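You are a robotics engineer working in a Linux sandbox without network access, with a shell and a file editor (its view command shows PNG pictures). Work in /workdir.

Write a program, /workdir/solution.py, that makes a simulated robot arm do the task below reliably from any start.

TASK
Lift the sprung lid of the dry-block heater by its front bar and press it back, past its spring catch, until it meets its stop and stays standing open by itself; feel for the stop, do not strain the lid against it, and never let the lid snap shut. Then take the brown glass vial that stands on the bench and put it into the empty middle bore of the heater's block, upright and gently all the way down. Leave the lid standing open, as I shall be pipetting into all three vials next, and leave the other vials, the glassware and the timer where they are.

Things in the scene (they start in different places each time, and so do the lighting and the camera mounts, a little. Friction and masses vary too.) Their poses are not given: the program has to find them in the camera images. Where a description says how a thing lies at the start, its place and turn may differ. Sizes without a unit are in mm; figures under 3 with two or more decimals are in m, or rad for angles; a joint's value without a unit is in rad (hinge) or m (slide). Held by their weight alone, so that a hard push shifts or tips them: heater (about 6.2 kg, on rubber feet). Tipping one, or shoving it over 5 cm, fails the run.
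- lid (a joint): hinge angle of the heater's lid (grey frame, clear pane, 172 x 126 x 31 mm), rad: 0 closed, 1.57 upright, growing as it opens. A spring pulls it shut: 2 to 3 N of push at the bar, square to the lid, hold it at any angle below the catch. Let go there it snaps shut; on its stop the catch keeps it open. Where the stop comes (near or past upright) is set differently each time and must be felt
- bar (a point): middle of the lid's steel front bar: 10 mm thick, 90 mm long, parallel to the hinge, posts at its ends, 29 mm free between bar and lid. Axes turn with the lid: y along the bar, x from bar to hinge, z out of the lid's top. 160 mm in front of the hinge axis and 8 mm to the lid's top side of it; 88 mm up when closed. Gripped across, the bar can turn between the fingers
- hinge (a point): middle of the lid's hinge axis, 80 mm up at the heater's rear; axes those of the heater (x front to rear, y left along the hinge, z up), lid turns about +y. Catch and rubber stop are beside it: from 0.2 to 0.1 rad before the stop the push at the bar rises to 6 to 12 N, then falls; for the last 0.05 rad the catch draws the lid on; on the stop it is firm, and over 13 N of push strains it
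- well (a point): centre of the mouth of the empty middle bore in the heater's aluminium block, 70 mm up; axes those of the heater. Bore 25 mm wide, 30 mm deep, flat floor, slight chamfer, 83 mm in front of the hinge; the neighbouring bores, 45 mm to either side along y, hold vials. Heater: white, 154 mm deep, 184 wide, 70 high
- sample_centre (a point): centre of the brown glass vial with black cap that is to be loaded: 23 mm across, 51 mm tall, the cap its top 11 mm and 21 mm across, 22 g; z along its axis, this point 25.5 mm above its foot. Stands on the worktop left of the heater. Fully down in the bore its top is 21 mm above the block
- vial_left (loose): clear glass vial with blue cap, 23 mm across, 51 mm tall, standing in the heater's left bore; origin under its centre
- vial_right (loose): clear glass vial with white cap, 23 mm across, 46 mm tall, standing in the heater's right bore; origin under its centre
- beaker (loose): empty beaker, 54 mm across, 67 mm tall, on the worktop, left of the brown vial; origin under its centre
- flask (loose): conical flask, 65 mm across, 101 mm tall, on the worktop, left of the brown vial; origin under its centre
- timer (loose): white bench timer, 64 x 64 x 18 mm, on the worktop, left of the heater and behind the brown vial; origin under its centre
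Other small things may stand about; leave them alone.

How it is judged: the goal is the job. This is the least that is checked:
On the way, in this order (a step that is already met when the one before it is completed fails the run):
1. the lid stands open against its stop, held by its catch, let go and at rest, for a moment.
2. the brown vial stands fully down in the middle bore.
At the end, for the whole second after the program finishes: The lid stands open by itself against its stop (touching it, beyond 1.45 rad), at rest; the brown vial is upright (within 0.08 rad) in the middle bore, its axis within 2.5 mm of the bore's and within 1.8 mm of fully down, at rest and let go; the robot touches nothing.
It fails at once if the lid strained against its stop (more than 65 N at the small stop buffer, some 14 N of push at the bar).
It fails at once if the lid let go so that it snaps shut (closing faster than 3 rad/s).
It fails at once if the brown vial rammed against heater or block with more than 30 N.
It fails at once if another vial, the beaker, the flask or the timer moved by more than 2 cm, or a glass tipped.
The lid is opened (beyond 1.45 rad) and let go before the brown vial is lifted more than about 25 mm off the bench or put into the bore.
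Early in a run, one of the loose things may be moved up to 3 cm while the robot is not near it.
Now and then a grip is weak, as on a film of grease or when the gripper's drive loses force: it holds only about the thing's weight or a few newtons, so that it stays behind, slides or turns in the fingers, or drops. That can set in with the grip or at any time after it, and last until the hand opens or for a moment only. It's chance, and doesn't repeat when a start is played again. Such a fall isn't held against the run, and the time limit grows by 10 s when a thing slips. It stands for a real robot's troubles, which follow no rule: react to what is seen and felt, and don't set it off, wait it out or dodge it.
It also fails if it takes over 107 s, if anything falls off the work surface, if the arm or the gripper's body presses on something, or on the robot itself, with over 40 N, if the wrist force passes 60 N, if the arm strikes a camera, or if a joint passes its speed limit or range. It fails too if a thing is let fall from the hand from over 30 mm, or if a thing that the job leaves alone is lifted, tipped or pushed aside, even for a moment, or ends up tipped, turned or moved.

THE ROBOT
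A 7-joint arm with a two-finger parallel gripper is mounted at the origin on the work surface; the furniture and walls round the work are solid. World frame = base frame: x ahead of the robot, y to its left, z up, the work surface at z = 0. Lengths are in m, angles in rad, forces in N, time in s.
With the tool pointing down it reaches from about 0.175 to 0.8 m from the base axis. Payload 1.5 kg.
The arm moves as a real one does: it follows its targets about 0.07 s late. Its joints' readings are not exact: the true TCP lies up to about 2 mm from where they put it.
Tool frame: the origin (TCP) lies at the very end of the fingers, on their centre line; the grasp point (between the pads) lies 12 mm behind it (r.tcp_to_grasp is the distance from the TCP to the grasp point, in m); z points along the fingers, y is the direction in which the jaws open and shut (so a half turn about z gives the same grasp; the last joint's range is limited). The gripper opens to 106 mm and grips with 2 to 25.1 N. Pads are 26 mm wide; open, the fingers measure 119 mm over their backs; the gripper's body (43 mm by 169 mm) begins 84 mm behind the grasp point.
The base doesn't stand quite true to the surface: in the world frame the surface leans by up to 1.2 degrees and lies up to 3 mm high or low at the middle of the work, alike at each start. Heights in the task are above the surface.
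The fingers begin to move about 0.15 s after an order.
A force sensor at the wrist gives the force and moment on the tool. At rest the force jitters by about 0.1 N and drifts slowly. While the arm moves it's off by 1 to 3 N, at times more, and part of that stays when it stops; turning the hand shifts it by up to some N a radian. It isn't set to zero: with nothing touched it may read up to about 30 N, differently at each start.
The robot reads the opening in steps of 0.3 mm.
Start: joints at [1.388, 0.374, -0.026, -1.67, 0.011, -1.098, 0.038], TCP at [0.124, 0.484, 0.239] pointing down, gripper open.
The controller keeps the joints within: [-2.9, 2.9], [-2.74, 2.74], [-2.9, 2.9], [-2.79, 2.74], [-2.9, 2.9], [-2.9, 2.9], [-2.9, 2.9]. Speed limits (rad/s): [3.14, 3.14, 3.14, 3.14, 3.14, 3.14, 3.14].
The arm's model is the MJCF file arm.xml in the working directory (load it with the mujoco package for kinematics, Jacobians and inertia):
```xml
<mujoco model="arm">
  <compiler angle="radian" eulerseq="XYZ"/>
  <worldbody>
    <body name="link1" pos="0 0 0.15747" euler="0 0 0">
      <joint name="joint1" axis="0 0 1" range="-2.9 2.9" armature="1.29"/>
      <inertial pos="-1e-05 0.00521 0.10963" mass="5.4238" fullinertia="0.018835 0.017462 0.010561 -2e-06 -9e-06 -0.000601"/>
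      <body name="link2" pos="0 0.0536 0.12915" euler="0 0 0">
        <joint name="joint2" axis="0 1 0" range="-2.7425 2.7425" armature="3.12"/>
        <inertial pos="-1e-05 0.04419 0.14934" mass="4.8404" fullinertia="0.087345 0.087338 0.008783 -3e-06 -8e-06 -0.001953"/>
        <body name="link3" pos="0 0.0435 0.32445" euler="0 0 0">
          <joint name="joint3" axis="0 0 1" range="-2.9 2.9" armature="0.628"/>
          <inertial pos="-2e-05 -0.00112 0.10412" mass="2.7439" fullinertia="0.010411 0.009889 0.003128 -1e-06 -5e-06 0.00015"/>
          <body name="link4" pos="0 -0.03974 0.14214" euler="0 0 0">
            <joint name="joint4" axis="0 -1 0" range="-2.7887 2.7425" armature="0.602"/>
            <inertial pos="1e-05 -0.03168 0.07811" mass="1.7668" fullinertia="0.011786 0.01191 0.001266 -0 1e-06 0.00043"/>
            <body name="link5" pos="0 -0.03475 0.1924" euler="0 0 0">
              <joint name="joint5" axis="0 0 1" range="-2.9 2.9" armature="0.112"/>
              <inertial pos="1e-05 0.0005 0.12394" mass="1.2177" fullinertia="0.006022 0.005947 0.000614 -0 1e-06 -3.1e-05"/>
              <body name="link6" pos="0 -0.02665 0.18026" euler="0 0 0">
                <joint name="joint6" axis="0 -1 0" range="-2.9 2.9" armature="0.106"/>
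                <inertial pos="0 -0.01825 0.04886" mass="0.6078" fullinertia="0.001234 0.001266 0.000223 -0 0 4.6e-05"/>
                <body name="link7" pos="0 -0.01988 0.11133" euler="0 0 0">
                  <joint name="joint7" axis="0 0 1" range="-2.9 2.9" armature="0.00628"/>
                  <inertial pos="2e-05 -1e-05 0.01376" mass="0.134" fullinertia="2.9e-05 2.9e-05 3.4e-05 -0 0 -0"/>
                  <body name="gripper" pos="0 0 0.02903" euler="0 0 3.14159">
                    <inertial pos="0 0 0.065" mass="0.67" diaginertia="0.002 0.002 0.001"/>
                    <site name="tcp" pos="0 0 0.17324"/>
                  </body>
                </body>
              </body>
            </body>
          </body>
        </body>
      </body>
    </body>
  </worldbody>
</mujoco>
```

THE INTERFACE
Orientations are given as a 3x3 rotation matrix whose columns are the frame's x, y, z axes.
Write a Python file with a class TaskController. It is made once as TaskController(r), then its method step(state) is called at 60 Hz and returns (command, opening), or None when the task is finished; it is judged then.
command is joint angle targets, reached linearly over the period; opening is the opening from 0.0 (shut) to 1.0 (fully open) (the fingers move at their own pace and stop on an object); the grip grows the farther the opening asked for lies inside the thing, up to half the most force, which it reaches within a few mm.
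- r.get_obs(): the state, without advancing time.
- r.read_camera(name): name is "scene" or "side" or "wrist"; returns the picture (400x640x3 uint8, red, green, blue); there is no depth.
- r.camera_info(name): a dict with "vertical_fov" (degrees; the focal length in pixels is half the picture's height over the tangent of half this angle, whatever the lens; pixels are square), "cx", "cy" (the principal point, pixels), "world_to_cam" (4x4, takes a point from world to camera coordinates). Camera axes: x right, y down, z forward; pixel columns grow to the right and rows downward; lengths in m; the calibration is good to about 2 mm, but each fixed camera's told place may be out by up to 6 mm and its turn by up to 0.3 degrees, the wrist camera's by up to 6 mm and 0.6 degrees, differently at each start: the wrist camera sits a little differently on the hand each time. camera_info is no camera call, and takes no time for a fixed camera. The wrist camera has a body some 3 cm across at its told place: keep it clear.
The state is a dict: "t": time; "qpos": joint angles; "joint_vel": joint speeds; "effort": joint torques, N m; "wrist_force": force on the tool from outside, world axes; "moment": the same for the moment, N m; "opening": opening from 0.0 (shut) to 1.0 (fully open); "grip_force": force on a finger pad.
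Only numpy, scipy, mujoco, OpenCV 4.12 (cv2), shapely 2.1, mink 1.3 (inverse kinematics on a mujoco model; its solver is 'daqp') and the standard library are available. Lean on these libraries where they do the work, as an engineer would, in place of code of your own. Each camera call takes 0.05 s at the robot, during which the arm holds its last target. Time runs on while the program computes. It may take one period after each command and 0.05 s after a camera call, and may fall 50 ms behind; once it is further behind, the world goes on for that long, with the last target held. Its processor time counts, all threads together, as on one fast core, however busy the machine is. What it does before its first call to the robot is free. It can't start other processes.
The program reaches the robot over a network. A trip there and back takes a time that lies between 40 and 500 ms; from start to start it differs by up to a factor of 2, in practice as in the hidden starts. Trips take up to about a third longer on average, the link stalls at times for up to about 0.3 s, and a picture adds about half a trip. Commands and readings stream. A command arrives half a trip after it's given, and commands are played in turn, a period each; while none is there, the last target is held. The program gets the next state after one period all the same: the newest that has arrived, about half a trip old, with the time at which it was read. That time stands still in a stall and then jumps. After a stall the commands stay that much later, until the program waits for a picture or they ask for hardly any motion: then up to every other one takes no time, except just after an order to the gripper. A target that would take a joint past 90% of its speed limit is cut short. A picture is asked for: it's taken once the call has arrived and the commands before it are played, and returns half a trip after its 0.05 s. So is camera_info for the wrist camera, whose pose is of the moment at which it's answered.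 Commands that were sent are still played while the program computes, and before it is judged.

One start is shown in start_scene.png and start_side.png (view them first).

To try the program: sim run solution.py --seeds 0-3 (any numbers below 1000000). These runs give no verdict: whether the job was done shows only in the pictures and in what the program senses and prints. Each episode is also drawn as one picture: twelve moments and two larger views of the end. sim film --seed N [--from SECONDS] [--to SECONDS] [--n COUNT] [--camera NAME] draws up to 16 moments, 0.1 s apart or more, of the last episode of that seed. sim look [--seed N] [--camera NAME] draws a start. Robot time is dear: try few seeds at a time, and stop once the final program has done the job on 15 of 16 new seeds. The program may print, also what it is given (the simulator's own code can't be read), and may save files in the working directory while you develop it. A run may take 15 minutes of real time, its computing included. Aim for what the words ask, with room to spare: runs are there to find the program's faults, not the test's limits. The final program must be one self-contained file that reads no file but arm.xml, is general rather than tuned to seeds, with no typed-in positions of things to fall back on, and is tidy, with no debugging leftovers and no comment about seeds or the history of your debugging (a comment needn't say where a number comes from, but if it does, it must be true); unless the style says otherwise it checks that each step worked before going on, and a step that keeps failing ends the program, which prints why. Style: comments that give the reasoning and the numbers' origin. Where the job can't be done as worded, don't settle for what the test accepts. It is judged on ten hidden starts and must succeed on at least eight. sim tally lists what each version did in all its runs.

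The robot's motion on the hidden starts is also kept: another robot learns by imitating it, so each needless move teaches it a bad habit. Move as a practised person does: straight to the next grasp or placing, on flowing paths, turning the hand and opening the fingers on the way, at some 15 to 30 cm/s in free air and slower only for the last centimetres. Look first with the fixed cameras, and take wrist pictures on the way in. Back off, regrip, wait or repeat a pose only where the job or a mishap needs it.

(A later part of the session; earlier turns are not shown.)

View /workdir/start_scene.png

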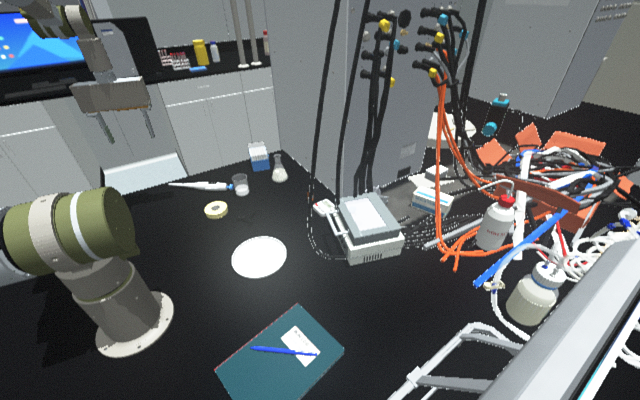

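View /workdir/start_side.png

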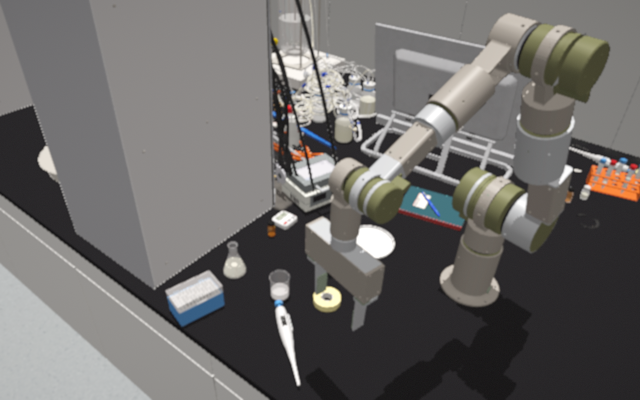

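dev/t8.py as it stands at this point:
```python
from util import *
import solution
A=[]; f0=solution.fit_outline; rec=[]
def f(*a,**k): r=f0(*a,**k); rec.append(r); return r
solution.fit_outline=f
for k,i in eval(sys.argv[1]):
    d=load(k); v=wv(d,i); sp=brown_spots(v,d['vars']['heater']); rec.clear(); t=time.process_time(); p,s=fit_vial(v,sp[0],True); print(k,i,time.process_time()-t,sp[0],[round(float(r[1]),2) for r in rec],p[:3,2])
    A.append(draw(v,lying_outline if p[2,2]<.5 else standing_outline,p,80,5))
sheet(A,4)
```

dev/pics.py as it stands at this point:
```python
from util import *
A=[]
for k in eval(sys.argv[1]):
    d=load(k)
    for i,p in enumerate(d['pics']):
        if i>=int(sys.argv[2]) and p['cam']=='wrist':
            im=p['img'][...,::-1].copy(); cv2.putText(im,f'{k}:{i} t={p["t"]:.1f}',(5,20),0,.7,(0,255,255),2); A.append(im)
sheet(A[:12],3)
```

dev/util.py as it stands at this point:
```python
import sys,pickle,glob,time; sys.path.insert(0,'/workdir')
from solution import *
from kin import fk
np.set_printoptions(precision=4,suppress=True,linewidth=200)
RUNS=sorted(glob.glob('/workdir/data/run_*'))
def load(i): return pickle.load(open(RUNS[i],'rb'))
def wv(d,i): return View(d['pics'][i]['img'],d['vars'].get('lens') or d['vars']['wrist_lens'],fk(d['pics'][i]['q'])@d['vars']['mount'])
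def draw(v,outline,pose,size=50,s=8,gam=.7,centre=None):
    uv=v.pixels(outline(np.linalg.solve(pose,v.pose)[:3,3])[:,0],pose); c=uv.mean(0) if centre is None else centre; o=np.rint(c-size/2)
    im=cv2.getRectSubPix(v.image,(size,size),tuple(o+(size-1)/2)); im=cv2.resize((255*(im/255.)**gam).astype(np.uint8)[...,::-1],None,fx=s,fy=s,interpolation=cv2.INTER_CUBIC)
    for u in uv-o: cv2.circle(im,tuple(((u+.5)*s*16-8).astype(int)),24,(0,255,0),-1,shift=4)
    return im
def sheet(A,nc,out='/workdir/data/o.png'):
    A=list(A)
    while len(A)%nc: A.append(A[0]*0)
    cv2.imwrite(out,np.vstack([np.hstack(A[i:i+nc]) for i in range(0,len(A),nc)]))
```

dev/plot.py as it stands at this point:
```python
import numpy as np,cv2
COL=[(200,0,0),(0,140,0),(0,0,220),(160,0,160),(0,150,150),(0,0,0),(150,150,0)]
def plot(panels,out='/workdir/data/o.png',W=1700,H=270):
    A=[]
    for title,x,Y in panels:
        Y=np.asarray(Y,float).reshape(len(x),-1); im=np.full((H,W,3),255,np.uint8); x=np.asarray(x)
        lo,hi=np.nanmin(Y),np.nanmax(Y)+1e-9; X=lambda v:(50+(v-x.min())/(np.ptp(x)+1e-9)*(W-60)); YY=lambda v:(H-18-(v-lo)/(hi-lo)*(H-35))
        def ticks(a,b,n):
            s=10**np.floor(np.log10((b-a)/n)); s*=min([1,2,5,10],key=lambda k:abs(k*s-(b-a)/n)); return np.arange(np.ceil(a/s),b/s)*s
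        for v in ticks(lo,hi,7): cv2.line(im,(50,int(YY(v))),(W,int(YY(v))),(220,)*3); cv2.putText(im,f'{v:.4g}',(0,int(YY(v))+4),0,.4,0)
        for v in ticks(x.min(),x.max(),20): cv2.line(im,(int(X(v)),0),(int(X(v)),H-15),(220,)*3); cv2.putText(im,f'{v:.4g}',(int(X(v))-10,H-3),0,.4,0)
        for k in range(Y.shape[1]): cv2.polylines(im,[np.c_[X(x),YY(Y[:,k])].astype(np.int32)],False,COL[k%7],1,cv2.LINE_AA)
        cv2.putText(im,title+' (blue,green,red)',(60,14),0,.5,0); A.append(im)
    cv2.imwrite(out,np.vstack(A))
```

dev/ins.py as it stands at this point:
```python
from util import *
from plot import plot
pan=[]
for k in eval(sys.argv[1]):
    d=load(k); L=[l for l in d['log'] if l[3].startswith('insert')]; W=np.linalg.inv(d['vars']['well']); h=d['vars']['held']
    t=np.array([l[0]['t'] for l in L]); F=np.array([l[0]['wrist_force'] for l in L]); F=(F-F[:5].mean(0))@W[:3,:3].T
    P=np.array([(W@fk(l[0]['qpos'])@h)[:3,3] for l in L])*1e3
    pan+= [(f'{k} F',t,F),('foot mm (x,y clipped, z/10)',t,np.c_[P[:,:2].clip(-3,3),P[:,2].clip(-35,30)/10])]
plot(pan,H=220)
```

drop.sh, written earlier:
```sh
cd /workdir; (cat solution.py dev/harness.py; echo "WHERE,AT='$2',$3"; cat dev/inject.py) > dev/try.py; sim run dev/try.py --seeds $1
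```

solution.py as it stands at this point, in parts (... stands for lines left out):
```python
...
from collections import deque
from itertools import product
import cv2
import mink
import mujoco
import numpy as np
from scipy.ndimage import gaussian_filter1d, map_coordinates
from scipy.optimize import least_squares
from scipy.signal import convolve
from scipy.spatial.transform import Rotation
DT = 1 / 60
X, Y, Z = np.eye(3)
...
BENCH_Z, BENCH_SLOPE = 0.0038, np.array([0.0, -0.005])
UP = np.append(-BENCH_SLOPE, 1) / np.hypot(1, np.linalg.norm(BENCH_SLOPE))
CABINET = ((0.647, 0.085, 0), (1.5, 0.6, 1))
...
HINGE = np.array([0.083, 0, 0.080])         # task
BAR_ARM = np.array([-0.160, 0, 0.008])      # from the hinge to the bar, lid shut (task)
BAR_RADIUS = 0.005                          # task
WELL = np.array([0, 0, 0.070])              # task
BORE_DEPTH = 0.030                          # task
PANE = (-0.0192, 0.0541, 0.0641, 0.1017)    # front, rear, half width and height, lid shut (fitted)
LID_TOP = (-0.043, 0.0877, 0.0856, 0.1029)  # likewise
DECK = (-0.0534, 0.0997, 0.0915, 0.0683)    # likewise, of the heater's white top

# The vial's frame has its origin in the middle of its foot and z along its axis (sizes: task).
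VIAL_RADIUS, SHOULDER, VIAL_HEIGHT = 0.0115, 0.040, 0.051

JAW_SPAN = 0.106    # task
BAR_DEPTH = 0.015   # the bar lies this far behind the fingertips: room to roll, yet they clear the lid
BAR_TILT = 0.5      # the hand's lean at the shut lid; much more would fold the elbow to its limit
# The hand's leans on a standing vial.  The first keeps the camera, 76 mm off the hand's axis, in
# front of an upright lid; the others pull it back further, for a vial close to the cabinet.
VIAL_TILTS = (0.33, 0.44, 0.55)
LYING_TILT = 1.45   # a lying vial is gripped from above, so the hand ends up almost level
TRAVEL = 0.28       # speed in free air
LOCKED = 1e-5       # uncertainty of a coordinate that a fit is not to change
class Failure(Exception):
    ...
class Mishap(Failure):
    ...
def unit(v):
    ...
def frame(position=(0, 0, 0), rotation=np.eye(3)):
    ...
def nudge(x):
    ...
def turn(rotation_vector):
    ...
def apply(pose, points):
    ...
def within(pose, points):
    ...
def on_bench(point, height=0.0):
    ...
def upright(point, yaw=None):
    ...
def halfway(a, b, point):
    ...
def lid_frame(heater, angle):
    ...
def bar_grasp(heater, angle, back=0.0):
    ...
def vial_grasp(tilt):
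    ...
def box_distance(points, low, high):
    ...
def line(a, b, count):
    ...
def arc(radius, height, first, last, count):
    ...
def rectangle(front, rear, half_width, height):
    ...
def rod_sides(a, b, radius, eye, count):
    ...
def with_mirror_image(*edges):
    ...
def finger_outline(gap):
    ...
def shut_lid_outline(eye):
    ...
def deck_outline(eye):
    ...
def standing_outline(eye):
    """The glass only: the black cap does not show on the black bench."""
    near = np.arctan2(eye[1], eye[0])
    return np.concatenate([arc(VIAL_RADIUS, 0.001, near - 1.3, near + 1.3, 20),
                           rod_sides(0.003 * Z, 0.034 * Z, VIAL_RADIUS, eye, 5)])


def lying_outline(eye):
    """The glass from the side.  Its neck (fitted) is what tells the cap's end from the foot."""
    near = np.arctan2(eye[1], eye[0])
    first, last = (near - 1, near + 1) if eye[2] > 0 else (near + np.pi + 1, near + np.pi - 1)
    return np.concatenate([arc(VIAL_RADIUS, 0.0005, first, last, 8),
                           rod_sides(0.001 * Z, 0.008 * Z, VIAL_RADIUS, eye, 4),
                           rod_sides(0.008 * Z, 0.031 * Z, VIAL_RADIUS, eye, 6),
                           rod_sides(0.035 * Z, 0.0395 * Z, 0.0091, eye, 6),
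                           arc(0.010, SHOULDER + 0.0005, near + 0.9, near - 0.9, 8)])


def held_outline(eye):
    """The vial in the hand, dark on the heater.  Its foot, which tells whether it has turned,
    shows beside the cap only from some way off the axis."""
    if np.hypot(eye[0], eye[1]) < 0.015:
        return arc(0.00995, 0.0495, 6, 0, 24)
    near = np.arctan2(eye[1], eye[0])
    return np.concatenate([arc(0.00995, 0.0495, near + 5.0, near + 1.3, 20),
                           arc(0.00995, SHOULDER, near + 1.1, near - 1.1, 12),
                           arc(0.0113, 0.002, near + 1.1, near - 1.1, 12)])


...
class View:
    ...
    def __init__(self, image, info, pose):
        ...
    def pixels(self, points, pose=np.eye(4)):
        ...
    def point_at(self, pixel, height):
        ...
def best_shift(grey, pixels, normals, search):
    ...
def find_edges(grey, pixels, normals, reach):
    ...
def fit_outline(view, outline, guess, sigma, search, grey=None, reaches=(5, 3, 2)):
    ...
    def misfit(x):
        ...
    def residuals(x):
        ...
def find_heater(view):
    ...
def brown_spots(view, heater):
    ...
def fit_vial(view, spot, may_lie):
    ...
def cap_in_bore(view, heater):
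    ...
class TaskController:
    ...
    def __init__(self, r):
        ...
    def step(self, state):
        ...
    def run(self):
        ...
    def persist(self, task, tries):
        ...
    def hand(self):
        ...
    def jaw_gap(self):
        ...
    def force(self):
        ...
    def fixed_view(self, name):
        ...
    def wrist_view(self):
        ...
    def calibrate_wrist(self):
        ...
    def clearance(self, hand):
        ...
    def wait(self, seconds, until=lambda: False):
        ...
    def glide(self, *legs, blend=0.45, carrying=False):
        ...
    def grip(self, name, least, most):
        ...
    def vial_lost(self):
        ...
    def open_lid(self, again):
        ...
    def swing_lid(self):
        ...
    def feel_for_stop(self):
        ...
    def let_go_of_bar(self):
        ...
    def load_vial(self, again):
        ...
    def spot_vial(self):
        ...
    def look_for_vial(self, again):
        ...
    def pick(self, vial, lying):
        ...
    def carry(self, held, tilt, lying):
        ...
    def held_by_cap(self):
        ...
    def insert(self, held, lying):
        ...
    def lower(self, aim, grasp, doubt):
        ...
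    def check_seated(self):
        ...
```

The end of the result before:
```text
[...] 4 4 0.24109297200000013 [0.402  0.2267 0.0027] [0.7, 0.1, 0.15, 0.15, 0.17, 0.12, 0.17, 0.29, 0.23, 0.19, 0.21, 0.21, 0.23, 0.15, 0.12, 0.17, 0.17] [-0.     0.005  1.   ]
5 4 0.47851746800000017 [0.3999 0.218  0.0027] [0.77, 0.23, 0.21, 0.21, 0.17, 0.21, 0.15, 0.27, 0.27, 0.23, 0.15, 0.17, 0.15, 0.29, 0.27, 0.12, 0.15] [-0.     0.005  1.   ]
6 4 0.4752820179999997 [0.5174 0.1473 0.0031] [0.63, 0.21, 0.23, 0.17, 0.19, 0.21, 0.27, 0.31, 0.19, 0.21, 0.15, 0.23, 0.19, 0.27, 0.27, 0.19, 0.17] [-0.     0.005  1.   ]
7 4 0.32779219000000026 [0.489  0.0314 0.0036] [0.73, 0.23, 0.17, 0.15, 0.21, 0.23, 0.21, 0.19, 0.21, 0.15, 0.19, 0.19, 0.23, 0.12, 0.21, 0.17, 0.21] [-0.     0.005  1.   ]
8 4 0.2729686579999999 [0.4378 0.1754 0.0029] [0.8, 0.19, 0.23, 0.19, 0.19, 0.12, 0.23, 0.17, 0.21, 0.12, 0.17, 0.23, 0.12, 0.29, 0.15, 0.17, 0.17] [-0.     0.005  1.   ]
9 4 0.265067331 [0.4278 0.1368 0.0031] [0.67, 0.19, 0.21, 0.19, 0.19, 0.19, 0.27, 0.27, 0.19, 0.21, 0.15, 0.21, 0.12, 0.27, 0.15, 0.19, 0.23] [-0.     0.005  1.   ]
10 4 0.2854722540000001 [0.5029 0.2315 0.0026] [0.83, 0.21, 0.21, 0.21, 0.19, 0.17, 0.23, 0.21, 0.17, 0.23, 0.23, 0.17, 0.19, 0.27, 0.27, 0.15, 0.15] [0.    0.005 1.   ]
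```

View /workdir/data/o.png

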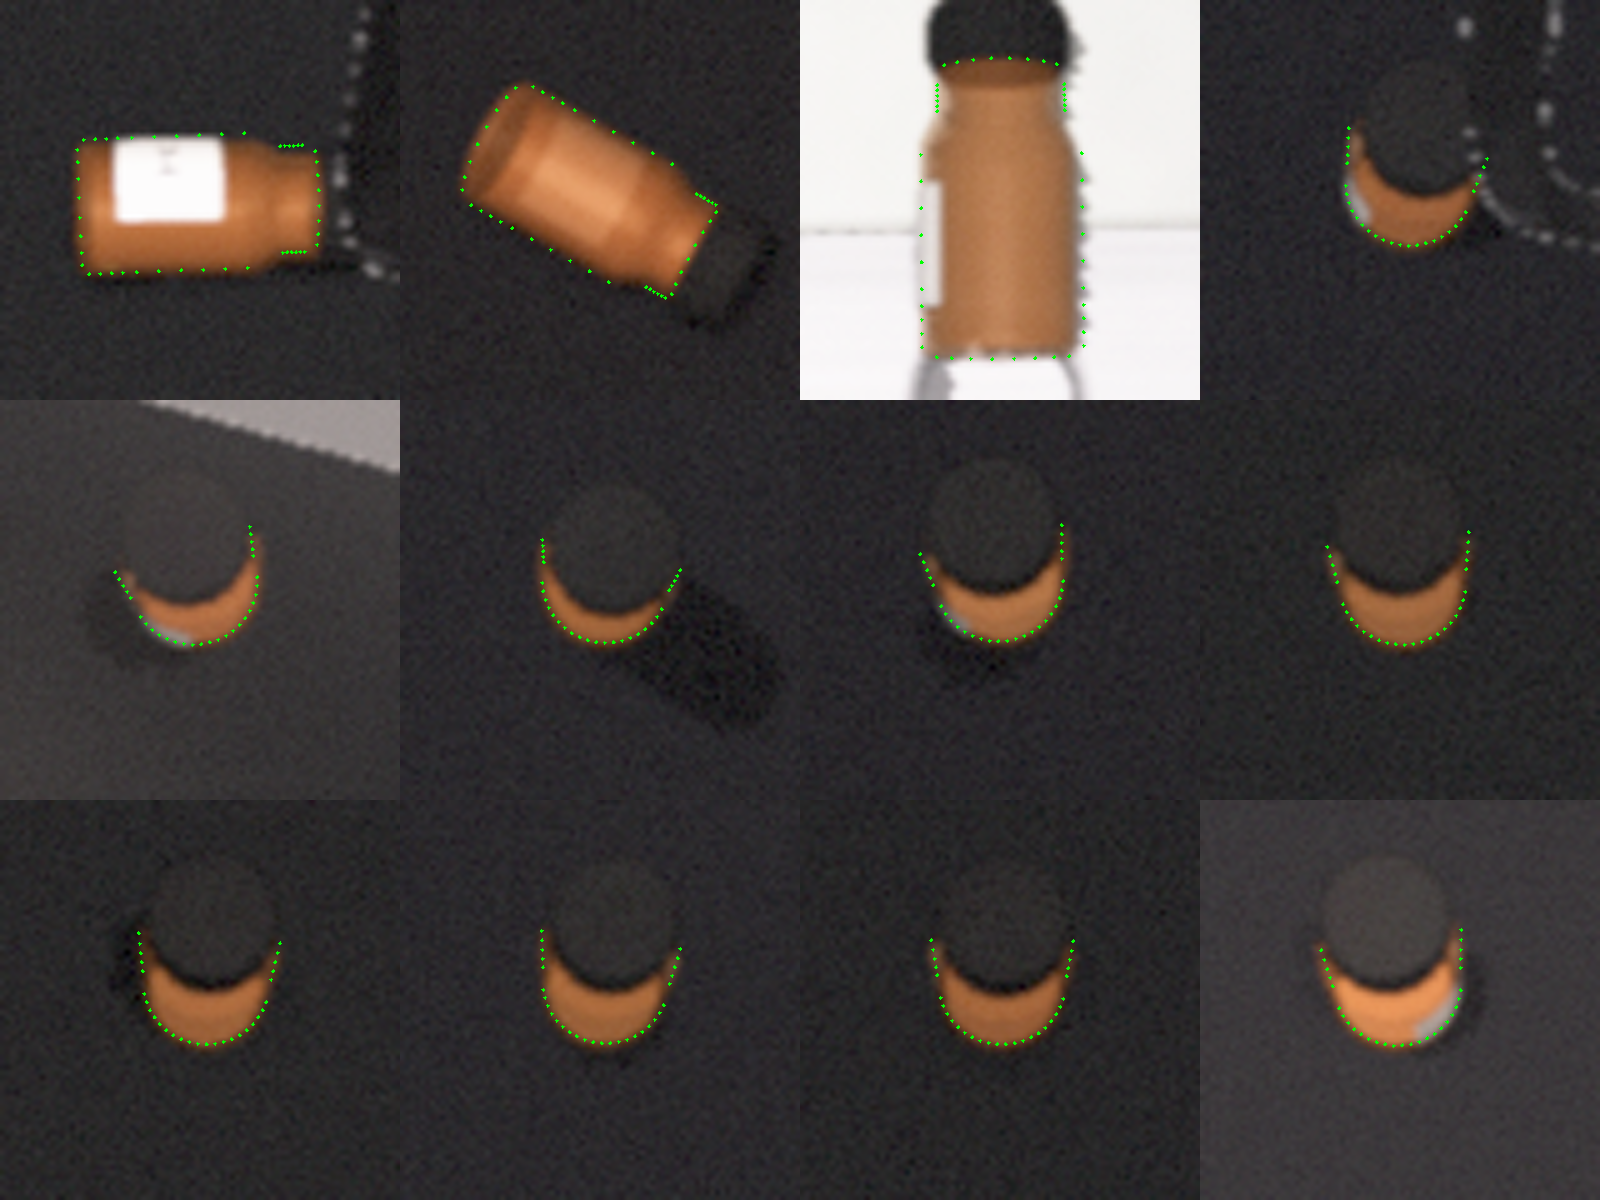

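```bash
cd /workdir; python - <<'E'
s=open('solution.py').read()
s=s.replace('''    return np.concatenate([arc(VIAL_RADIUS, 0.001, near - 1.3, near + 1.3, 20),
                           rod_sides(0.003 * Z, 0.034 * Z, VIAL_RADIUS, eye, 5)])''','''    return np.concatenate([arc(GLASS_EDGE, 0.001, near - 1.3, near + 1.3, 24),
                           rod_sides(0.002 * Z, 0.020 * Z, GLASS_EDGE, eye, 3)])''')
a=s.index("def lying_outline"); b=s.index("def held_outline")
s=s[:a]+s[a:b].replace("VIAL_RADIUS","GLASS_EDGE").replace("0.0091","0.0088").replace("0.031 * Z","0.030 * Z").replace("SHOULDER + 0.0005","SHOULDER")+s[b:]
s=s.replace("0.0115, 0.040, 0.051\n","0.0115, 0.040, 0.051\nGLASS_EDGE = 0.0111  # the radius it seems to have, as the glass fades towards its edge (fitted)\n")
open('solution.py','w').write(s)
E
cd dev; python t8.py "[(9,8),(10,8),(1,6),(2,4),(3,4),(4,4),(5,4),(6,4),(7,4),(8,4),(9,4),(10,4),(1,4),(0,13),(0,14),(0,16)]"; cd ..; sh dev/drop.sh 9-10 carry 1.0; cd dev; python rep.py 2;  python pics.py "[-2,-1]" 6; cp ../data/o.png ../data/o1.png
cat > ins.py <<'E'
from util import *
from plot import plot
pan=[]
for k in eval(sys.argv[1]):
    d=load(k); L=[l for l in d['log'] if 'insert' in l[3]]; W=d['vars']['heater']@frame(WELL)
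    t=np.array([l[0]['t'] for l in L]); F=np.array([l[0]['wrist_force'] for l in L]); F=(F-F[:5].mean(0))@W[:3,:3]
    P=np.array([within(W,fk(l[0]['qpos'])[:3,3]) for l in L])*1e3; P[:,:2]-=P[-1,:2]
    pan+= [(f'{k} F',t,F),('tcp mm (x,y clipped, z/10)',t,np.c_[P[:,:2].clip(-4,4),P[:,2].clip(-35,70)/10])]
plot(pan,H=220)
E
python ins.py "[-2,-1]"
```

View /workdir/data/o1.png

View /workdir/data/o.png

```text
9 8 0.240341307 [0.4603 0.0061 0.0038] [0.4, 0.27, 0.29, 0.21, 0.48, 0.56, 0.52, 0.23, 0.21, 0.27, 0.29, 0.21, 0.27, 0.83, 0.88, 0.17, 0.15] [ 0.0712 -0.9974  0.005 ]
10 8 0.25754492900000003 [0.5044 0.0954 0.0033] [0.5, 0.29, 0.15, 0.54, 0.5, 0.5, 0.23, 0.27, 0.31, 0.33, 0.27, 0.25, 0.69, 0.62, 0.23, 0.44, 0.33] [-0.3511 -0.9363  0.0047]
1 6 0.24309508899999988 [ 0.5362 -0.2679  0.0751] [0.43, 0.27, 0.19, 0.4, 0.4, 0.17, 0.12, 0.46, 0.35, 0.29, 0.23, 0.27, 0.38, 0.17, 0.19, 0.19, 0.44] [-0.8364  0.5482 -0.0027]
2 4 0.24790248700000017 [ 0.4549 -0.003   0.0038] [0.93, 0.33, 0.23, 0.25, 0.19, 0.23, 0.19, 0.27, 0.21, 0.23, 0.21, 0.29, 0.25, 0.19, 0.17, 0.17, 0.19] [-0.     0.005  1.   ]
3 4 0.24757278299999985 [0.6119 0.1814 0.0029] [0.9, 0.25, 0.04, 0.21, 0.15, 0.23, 0.1, 0.31, 0.27, 0.12, 0.15, 0.19, 0.17, 0.29, 0.31, 0.12, 0.15] [-0.     0.005  1.   ]
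4 4 0.2575181249999998 [0.402  0.2267 0.0027] [0.8, 0.12, 0.17, 0.17, 0.17, 0.12, 0.12, 0.27, 0.21, 0.21, 0.21, 0.21, 0.23, 0.17, 0.12, 0.17, 0.21] [-0.     0.005  1.   ]
5 4 0.28599823299999994 [0.3999 0.218  0.0027] [0.87, 0.19, 0.23, 0.17, 0.21, 0.23, 0.25, 0.25, 0.25, 0.21, 0.15, 0.17, 0.17, 0.12, 0.27, 0.12, 0.19] [-0.     0.005  1.   ]
6 4 0.3004951260000004 [0.5174 0.1473 0.0031] [0.87, 0.23, 0.19, 0.21, 0.23, 0.21, 0.29, 0.31, 0.19, 0.21, 0.12, 0.19, 0.17, 0.29, 0.27, 0.19, 0.21] [-0.     0.005  1.   ]
7 4 0.2451108900000003 [0.489  0.0314 0.0036] [0.9, 0.23, 0.17, 0.19, 0.21, 0.21, 0.23, 0.15, 0.23, 0.15, 0.19, 0.1, 0.31, 0.1, 0.21, 0.17, 0.27] [-0.     0.005  1.   ]
8 4 0.2409023170000002 [0.4378 0.1754 0.0029] [0.87, 0.19, 0.17, 0.19, 0.19, 0.19, 0.27, 0.12, 0.17, 0.21, 0.19, 0.19, 0.12, 0.31, 0.15, 0.19, 0.17] [-0.     0.005  1.   ]
9 4 0.2507795219999993 [0.4278 0.1368 0.0031] [0.87, 0.19, 0.17, 0.19, 0.19, 0.21, 0.27, 0.25, 0.15, 0.19, 0.12, 0.19, 0.15, 0.29, 0.15, 0.23, 0.17] [-0.     0.005  1.   ]
10 4 0.28198068900000006 [0.5029 0.2315 0.0026] [0.9, 0.19, 0.21, 0.21, 0.17, 0.15, 0.19, 0.27, 0.19, 0.15, 0.23, 0.21, 0.17, 0.23, 0.25, 0.23, 0.17] [0.    0.005 1.   ]
1 4 0.23989951799999965 [ 0.4536 -0.0038  0.0038] [0.57, 0.19, 0.19, 0.17, 0.27, 0.23, 0.19, 0.17, 0.23, 0.17, 0.21, 0.19, 0.12, 0.21, 0.23, 0.21, 0.25] [-0.     0.005  1.   ]
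0 13 0.25865810899999975 [ 0.4657 -0.012   0.0039] [0.5, 0.12, 0.23, 0.17, 0.23, 0.31, 0.29, 0.27, 0.21, 0.27, 0.15, 0.17, 0.35, 0.21, 0.27, 0.15, 0.19] [0.    0.005 1.   ]
0 14 0.23760951399999986 [ 0.4653 -0.0112  0.0039] [0.8, 0.15, 0.12, 0.19, 0.23, 0.27, 0.15, 0.21, 0.19, 0.23, 0.21, 0.25, 0.33, 0.35, 0.17, 0.17, 0.31] [0.    0.005 1.   ]
0 16 0.25413795399999994 [ 0.4625 -0.0011  0.0038] [0.87, 0.23, 0.15, 0.12, 0.19, 0.21, 0.19, 0.15, 0.21, 0.19, 0.17, 0.19, 0.25, 0.21, 0.25, 0.15, 0.17] [-0.     0.005  1.   ]
seed 9: ran (33.54 s, 0.33 s of it while the program computed)
  peaks (forces smoothed over 0.04 s; joint_speed as a share of its limit): {'wrist_N': 12.53, 'joint_speed': 0.79}
  printed:
    Mishap at 16.9 s: the vial slipped from the fingers.
    Stopped: the wrist camera does not show the open heater.
    shut_l:0.97 <lambd:0.90 shut_l:0.59 standi:0.77 standi:0.40 deck_o:0.68 deck_o:0.34
    /workdir/data/run_1799223941173663167.pkl
seed 10: ran (33.52 s, 0.26 s of it while the program computed)
  peaks (forces smoothed over 0.04 s; joint_speed as a share of its limit): {'wrist_N': 11.95, 'joint_speed': 0.82}
  printed:
    Mishap at 17.0 s: the vial slipped from the fingers.
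    Stopped: the wrist camera does not show the open heater.
    shut_l:0.95 <lambd:0.90 shut_l:0.86 standi:0.87 standi:0.53 deck_o:0.81 deck_o:0.23
    /workdir/data/run_1799223935226359707.pkl
seed 9 drawn, picture: /workdir/pics/film_16_9.png
seed 10 drawn, picture: /workdir/pics/film_16_10.png
2 run
-2 T=31.8 stop=1.79 peak=9.6 onstop=4.3 gapmax=10.5 swinggrip=12.5 carrygrip=0.0 gap=1.0 lower=2.4s Fz=6.4 Fpre=0.9 clear=38(load_vial/insert/wait) q4=-2.38 qd=2.4
       deck_o [-1.9  1.1  0.8] [ 0.005 -0.003]       deck_o [ 8.7 -6.   5.6] [-0.002 -0.004]
-1 T=31.9 stop=1.95 peak=9.7 onstop=4.4 gapmax=10.5 swinggrip=12.5 carrygrip=0.0 gap=1.0 lower=2.2s Fz=5.5 Fpre=1.3 clear=30(load_vial/pick/grip/wait) q4=-2.72 qd=2.4
       deck_o [-1.6 -7.6  0.3] [0.001 0.002]       deck_o [7.9 2.  3.2] [ 0.008 -0.003]
```

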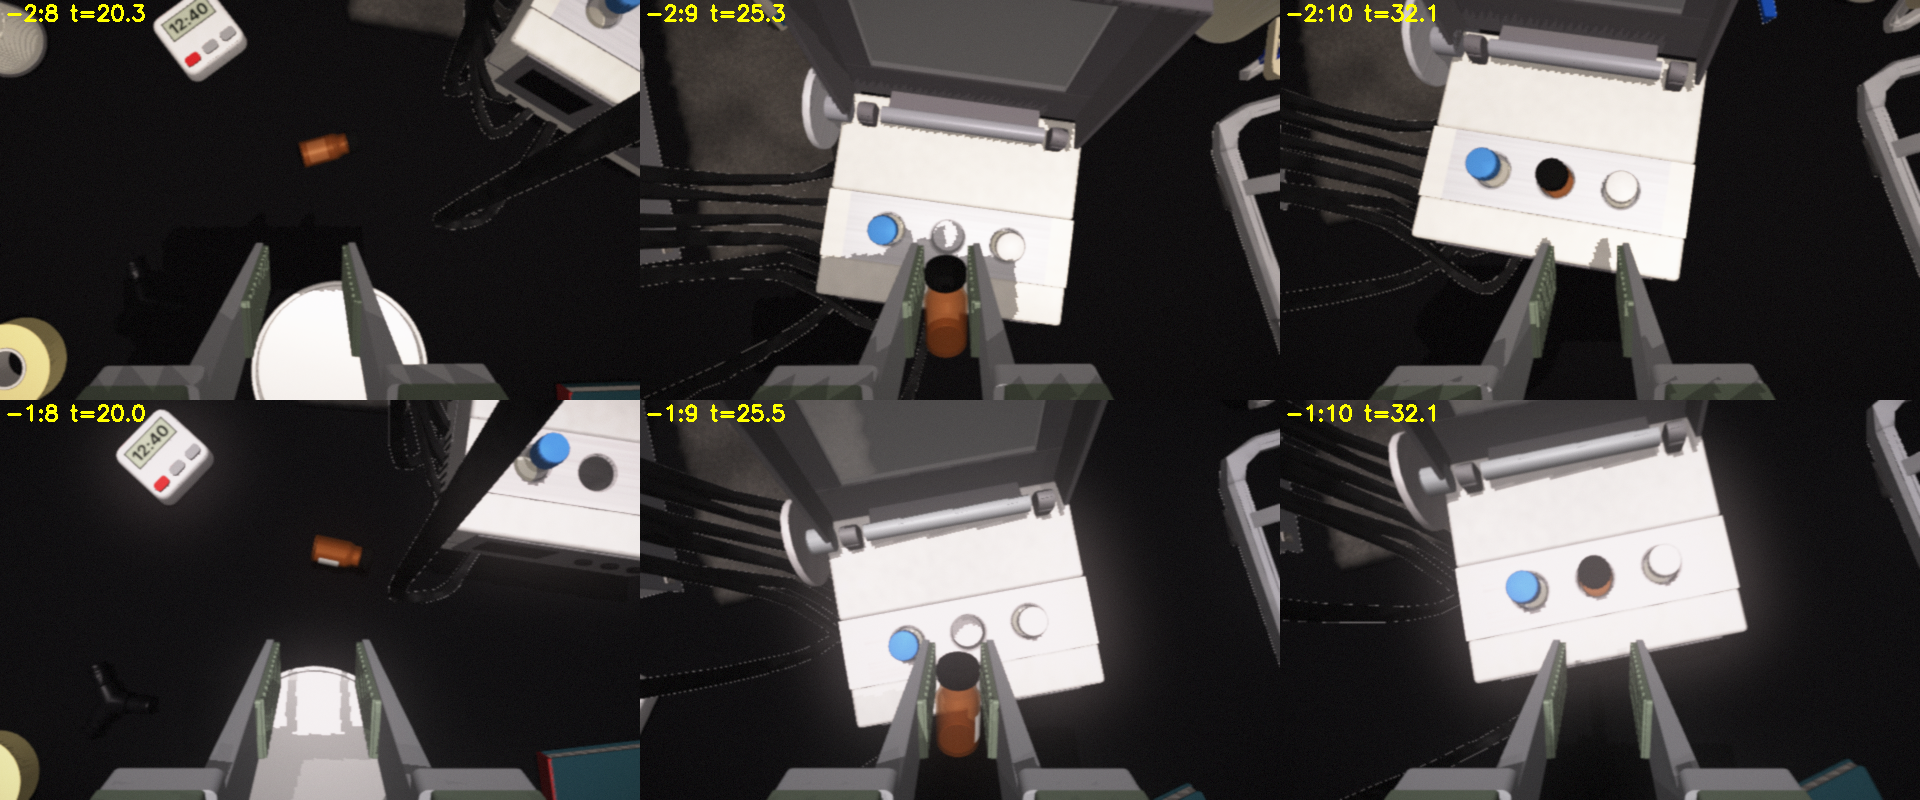

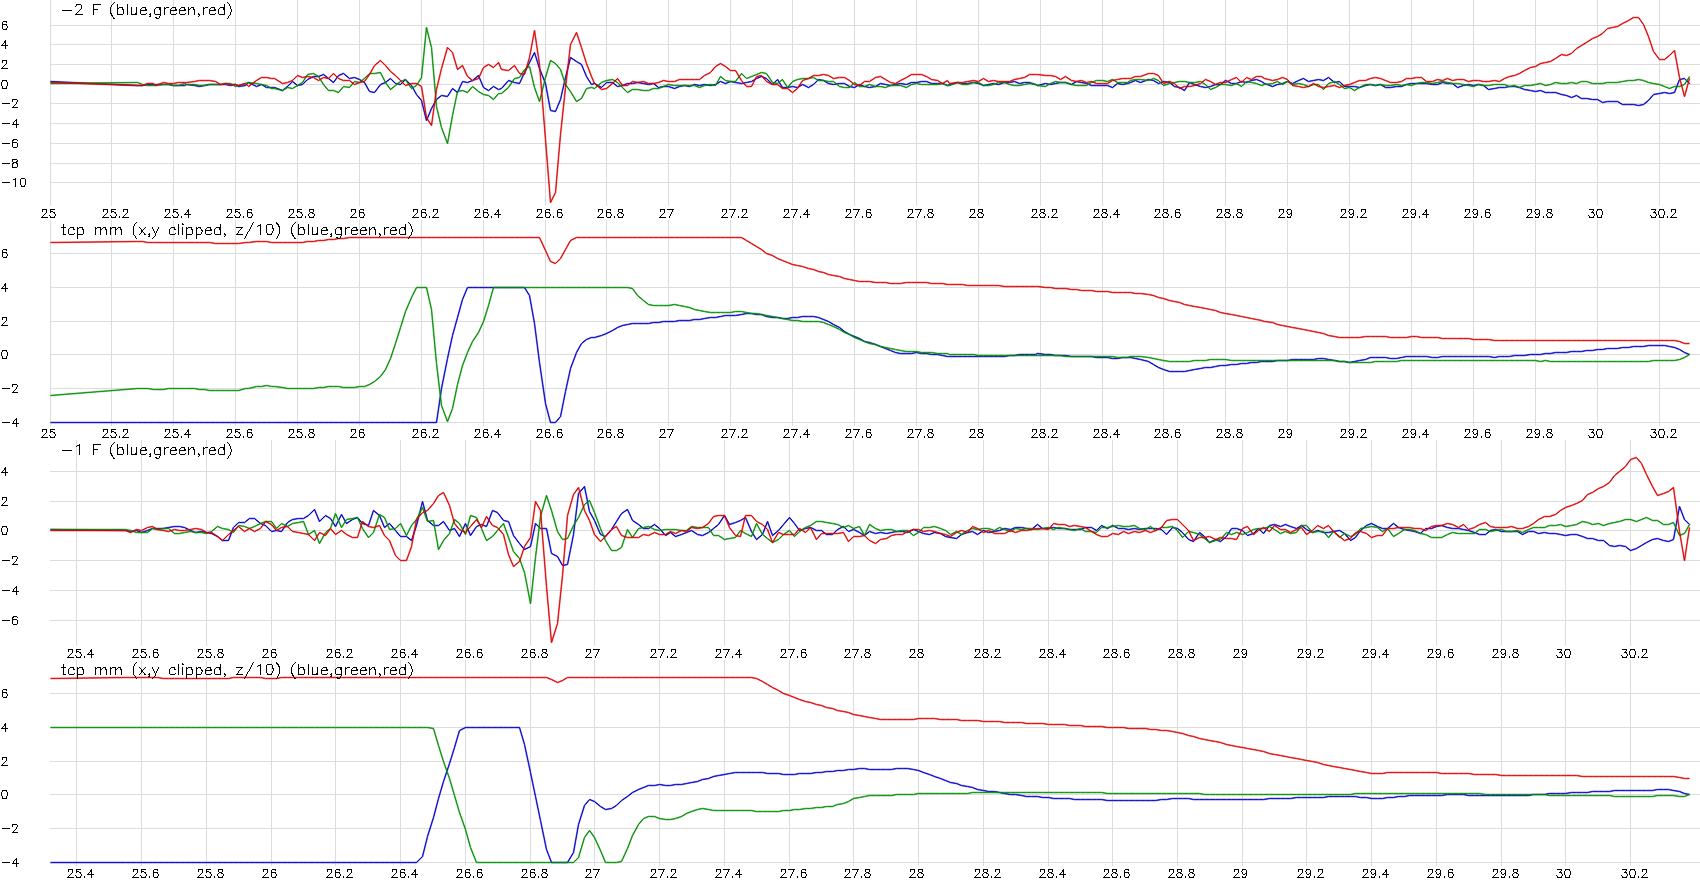

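```bash
cd /workdir/dev; cat > t9.py <<'E'
from util import *
A=[]
for k in range(5,len(RUNS)):
    d=load(k); F=[f for f in d['fits'] if f[0]=='shut_lid_outline']; D=[f for f in d['fits'] if f[0]=='deck_outline']
    print(k,round(F[-1][3],2),(np.linalg.solve(F[-2][2],F[-1][2])[:3,3]*1e3).round(1),(within(F[-1][2],apply(D[0][2],WELL))-WELL)*1e3,'z',(F[-1][2][2,3]-on_bench(F[-1][2][:3,3])[2]).round(4),D[0][2][:2,2],'v',[abs(p['v']).max().round(3) for p in d['pics'] if p['cam']=='wrist'])
    if k>=len(RUNS)-2: A.append(draw(wv(d,2),shut_lid_outline,F[-1][2],300,3,.8))
sheet(A,2)
E
python t9.py
```

View /workdir/data/o.png

```text
5 0.83 [ 2.3 -3.8 -1. ] [-2.7382  0.4412  1.8432] z -0.001 [0.0019 0.0067] v [np.float64(0.003), np.float64(0.024), np.float64(0.024), np.float64(0.006), np.float64(0.005)]
6 0.72 [4.8 3.  0.6] [-1.0951 -0.5509 -0.1026] z 0.0006 [ 0.0014 -0.    ] v [np.float64(0.002), np.float64(0.027), np.float64(0.011), np.float64(0.007), np.float64(0.004), np.float64(0.002), np.float64(0.004), np.float64(0.002), np.float64(0.008), np.float64(0.003), np.float64(0.007)]
7 0.86 [ 2.4 -0.8 -2.3] [-2.0745  0.9156  1.5159] z -0.0023 [0.004  0.0042] v [np.float64(0.001), np.float64(0.014), np.float64(0.024), np.float64(0.005), np.float64(0.005), np.float64(0.002), np.float64(0.007), np.float64(0.001), np.float64(0.008), np.float64(0.001), np.float64(0.009)]
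8 0.78 [ 6.2  0.7 -1.7] [-1.3737  0.1905  0.781 ] z -0.0017 [0.0031 0.0014] v [np.float64(0.002), np.float64(0.008), np.float64(0.021), np.float64(0.004), np.float64(0.004), np.float64(0.001), np.float64(0.004), np.float64(0.002), np.float64(0.007), np.float64(0.001), np.float64(0.007)]
9 0.77 [ 7.3  3.  -0.8] [-1.8406  0.6496  0.2681] z -0.0008 [ 0.0007 -0.0011] v [np.float64(0.002), np.float64(0.014), np.float64(0.026), np.float64(0.004), np.float64(0.003), np.float64(0.012)]
10 0.91 [ 0.2  0.4 -1.1] [-1.9587  0.9497  1.1267] z -0.0011 [0.0009 0.0043] v [np.float64(0.003), np.float64(0.014), np.float64(0.02), np.float64(0.003), np.float64(0.004), np.float64(0.014)]
11 0.86 [ 1.3 -5.  -1. ] [-1.5765  0.9088  0.7935] z -0.001 [0.0043 0.    ] v [np.float64(0.002), np.float64(0.006), np.float64(0.024), np.float64(0.003), np.float64(0.007), np.float64(0.011), np.float64(0.226)]
12 0.59 [ 5.4  5.4 -0.6] [-1.4505 -7.4107  0.3466] z -0.0006 [0.0051 0.0062] v [np.float64(0.001), np.float64(0.022), np.float64(0.023), np.float64(0.001), np.float64(0.008), np.float64(0.013), np.float64(0.275)]
```

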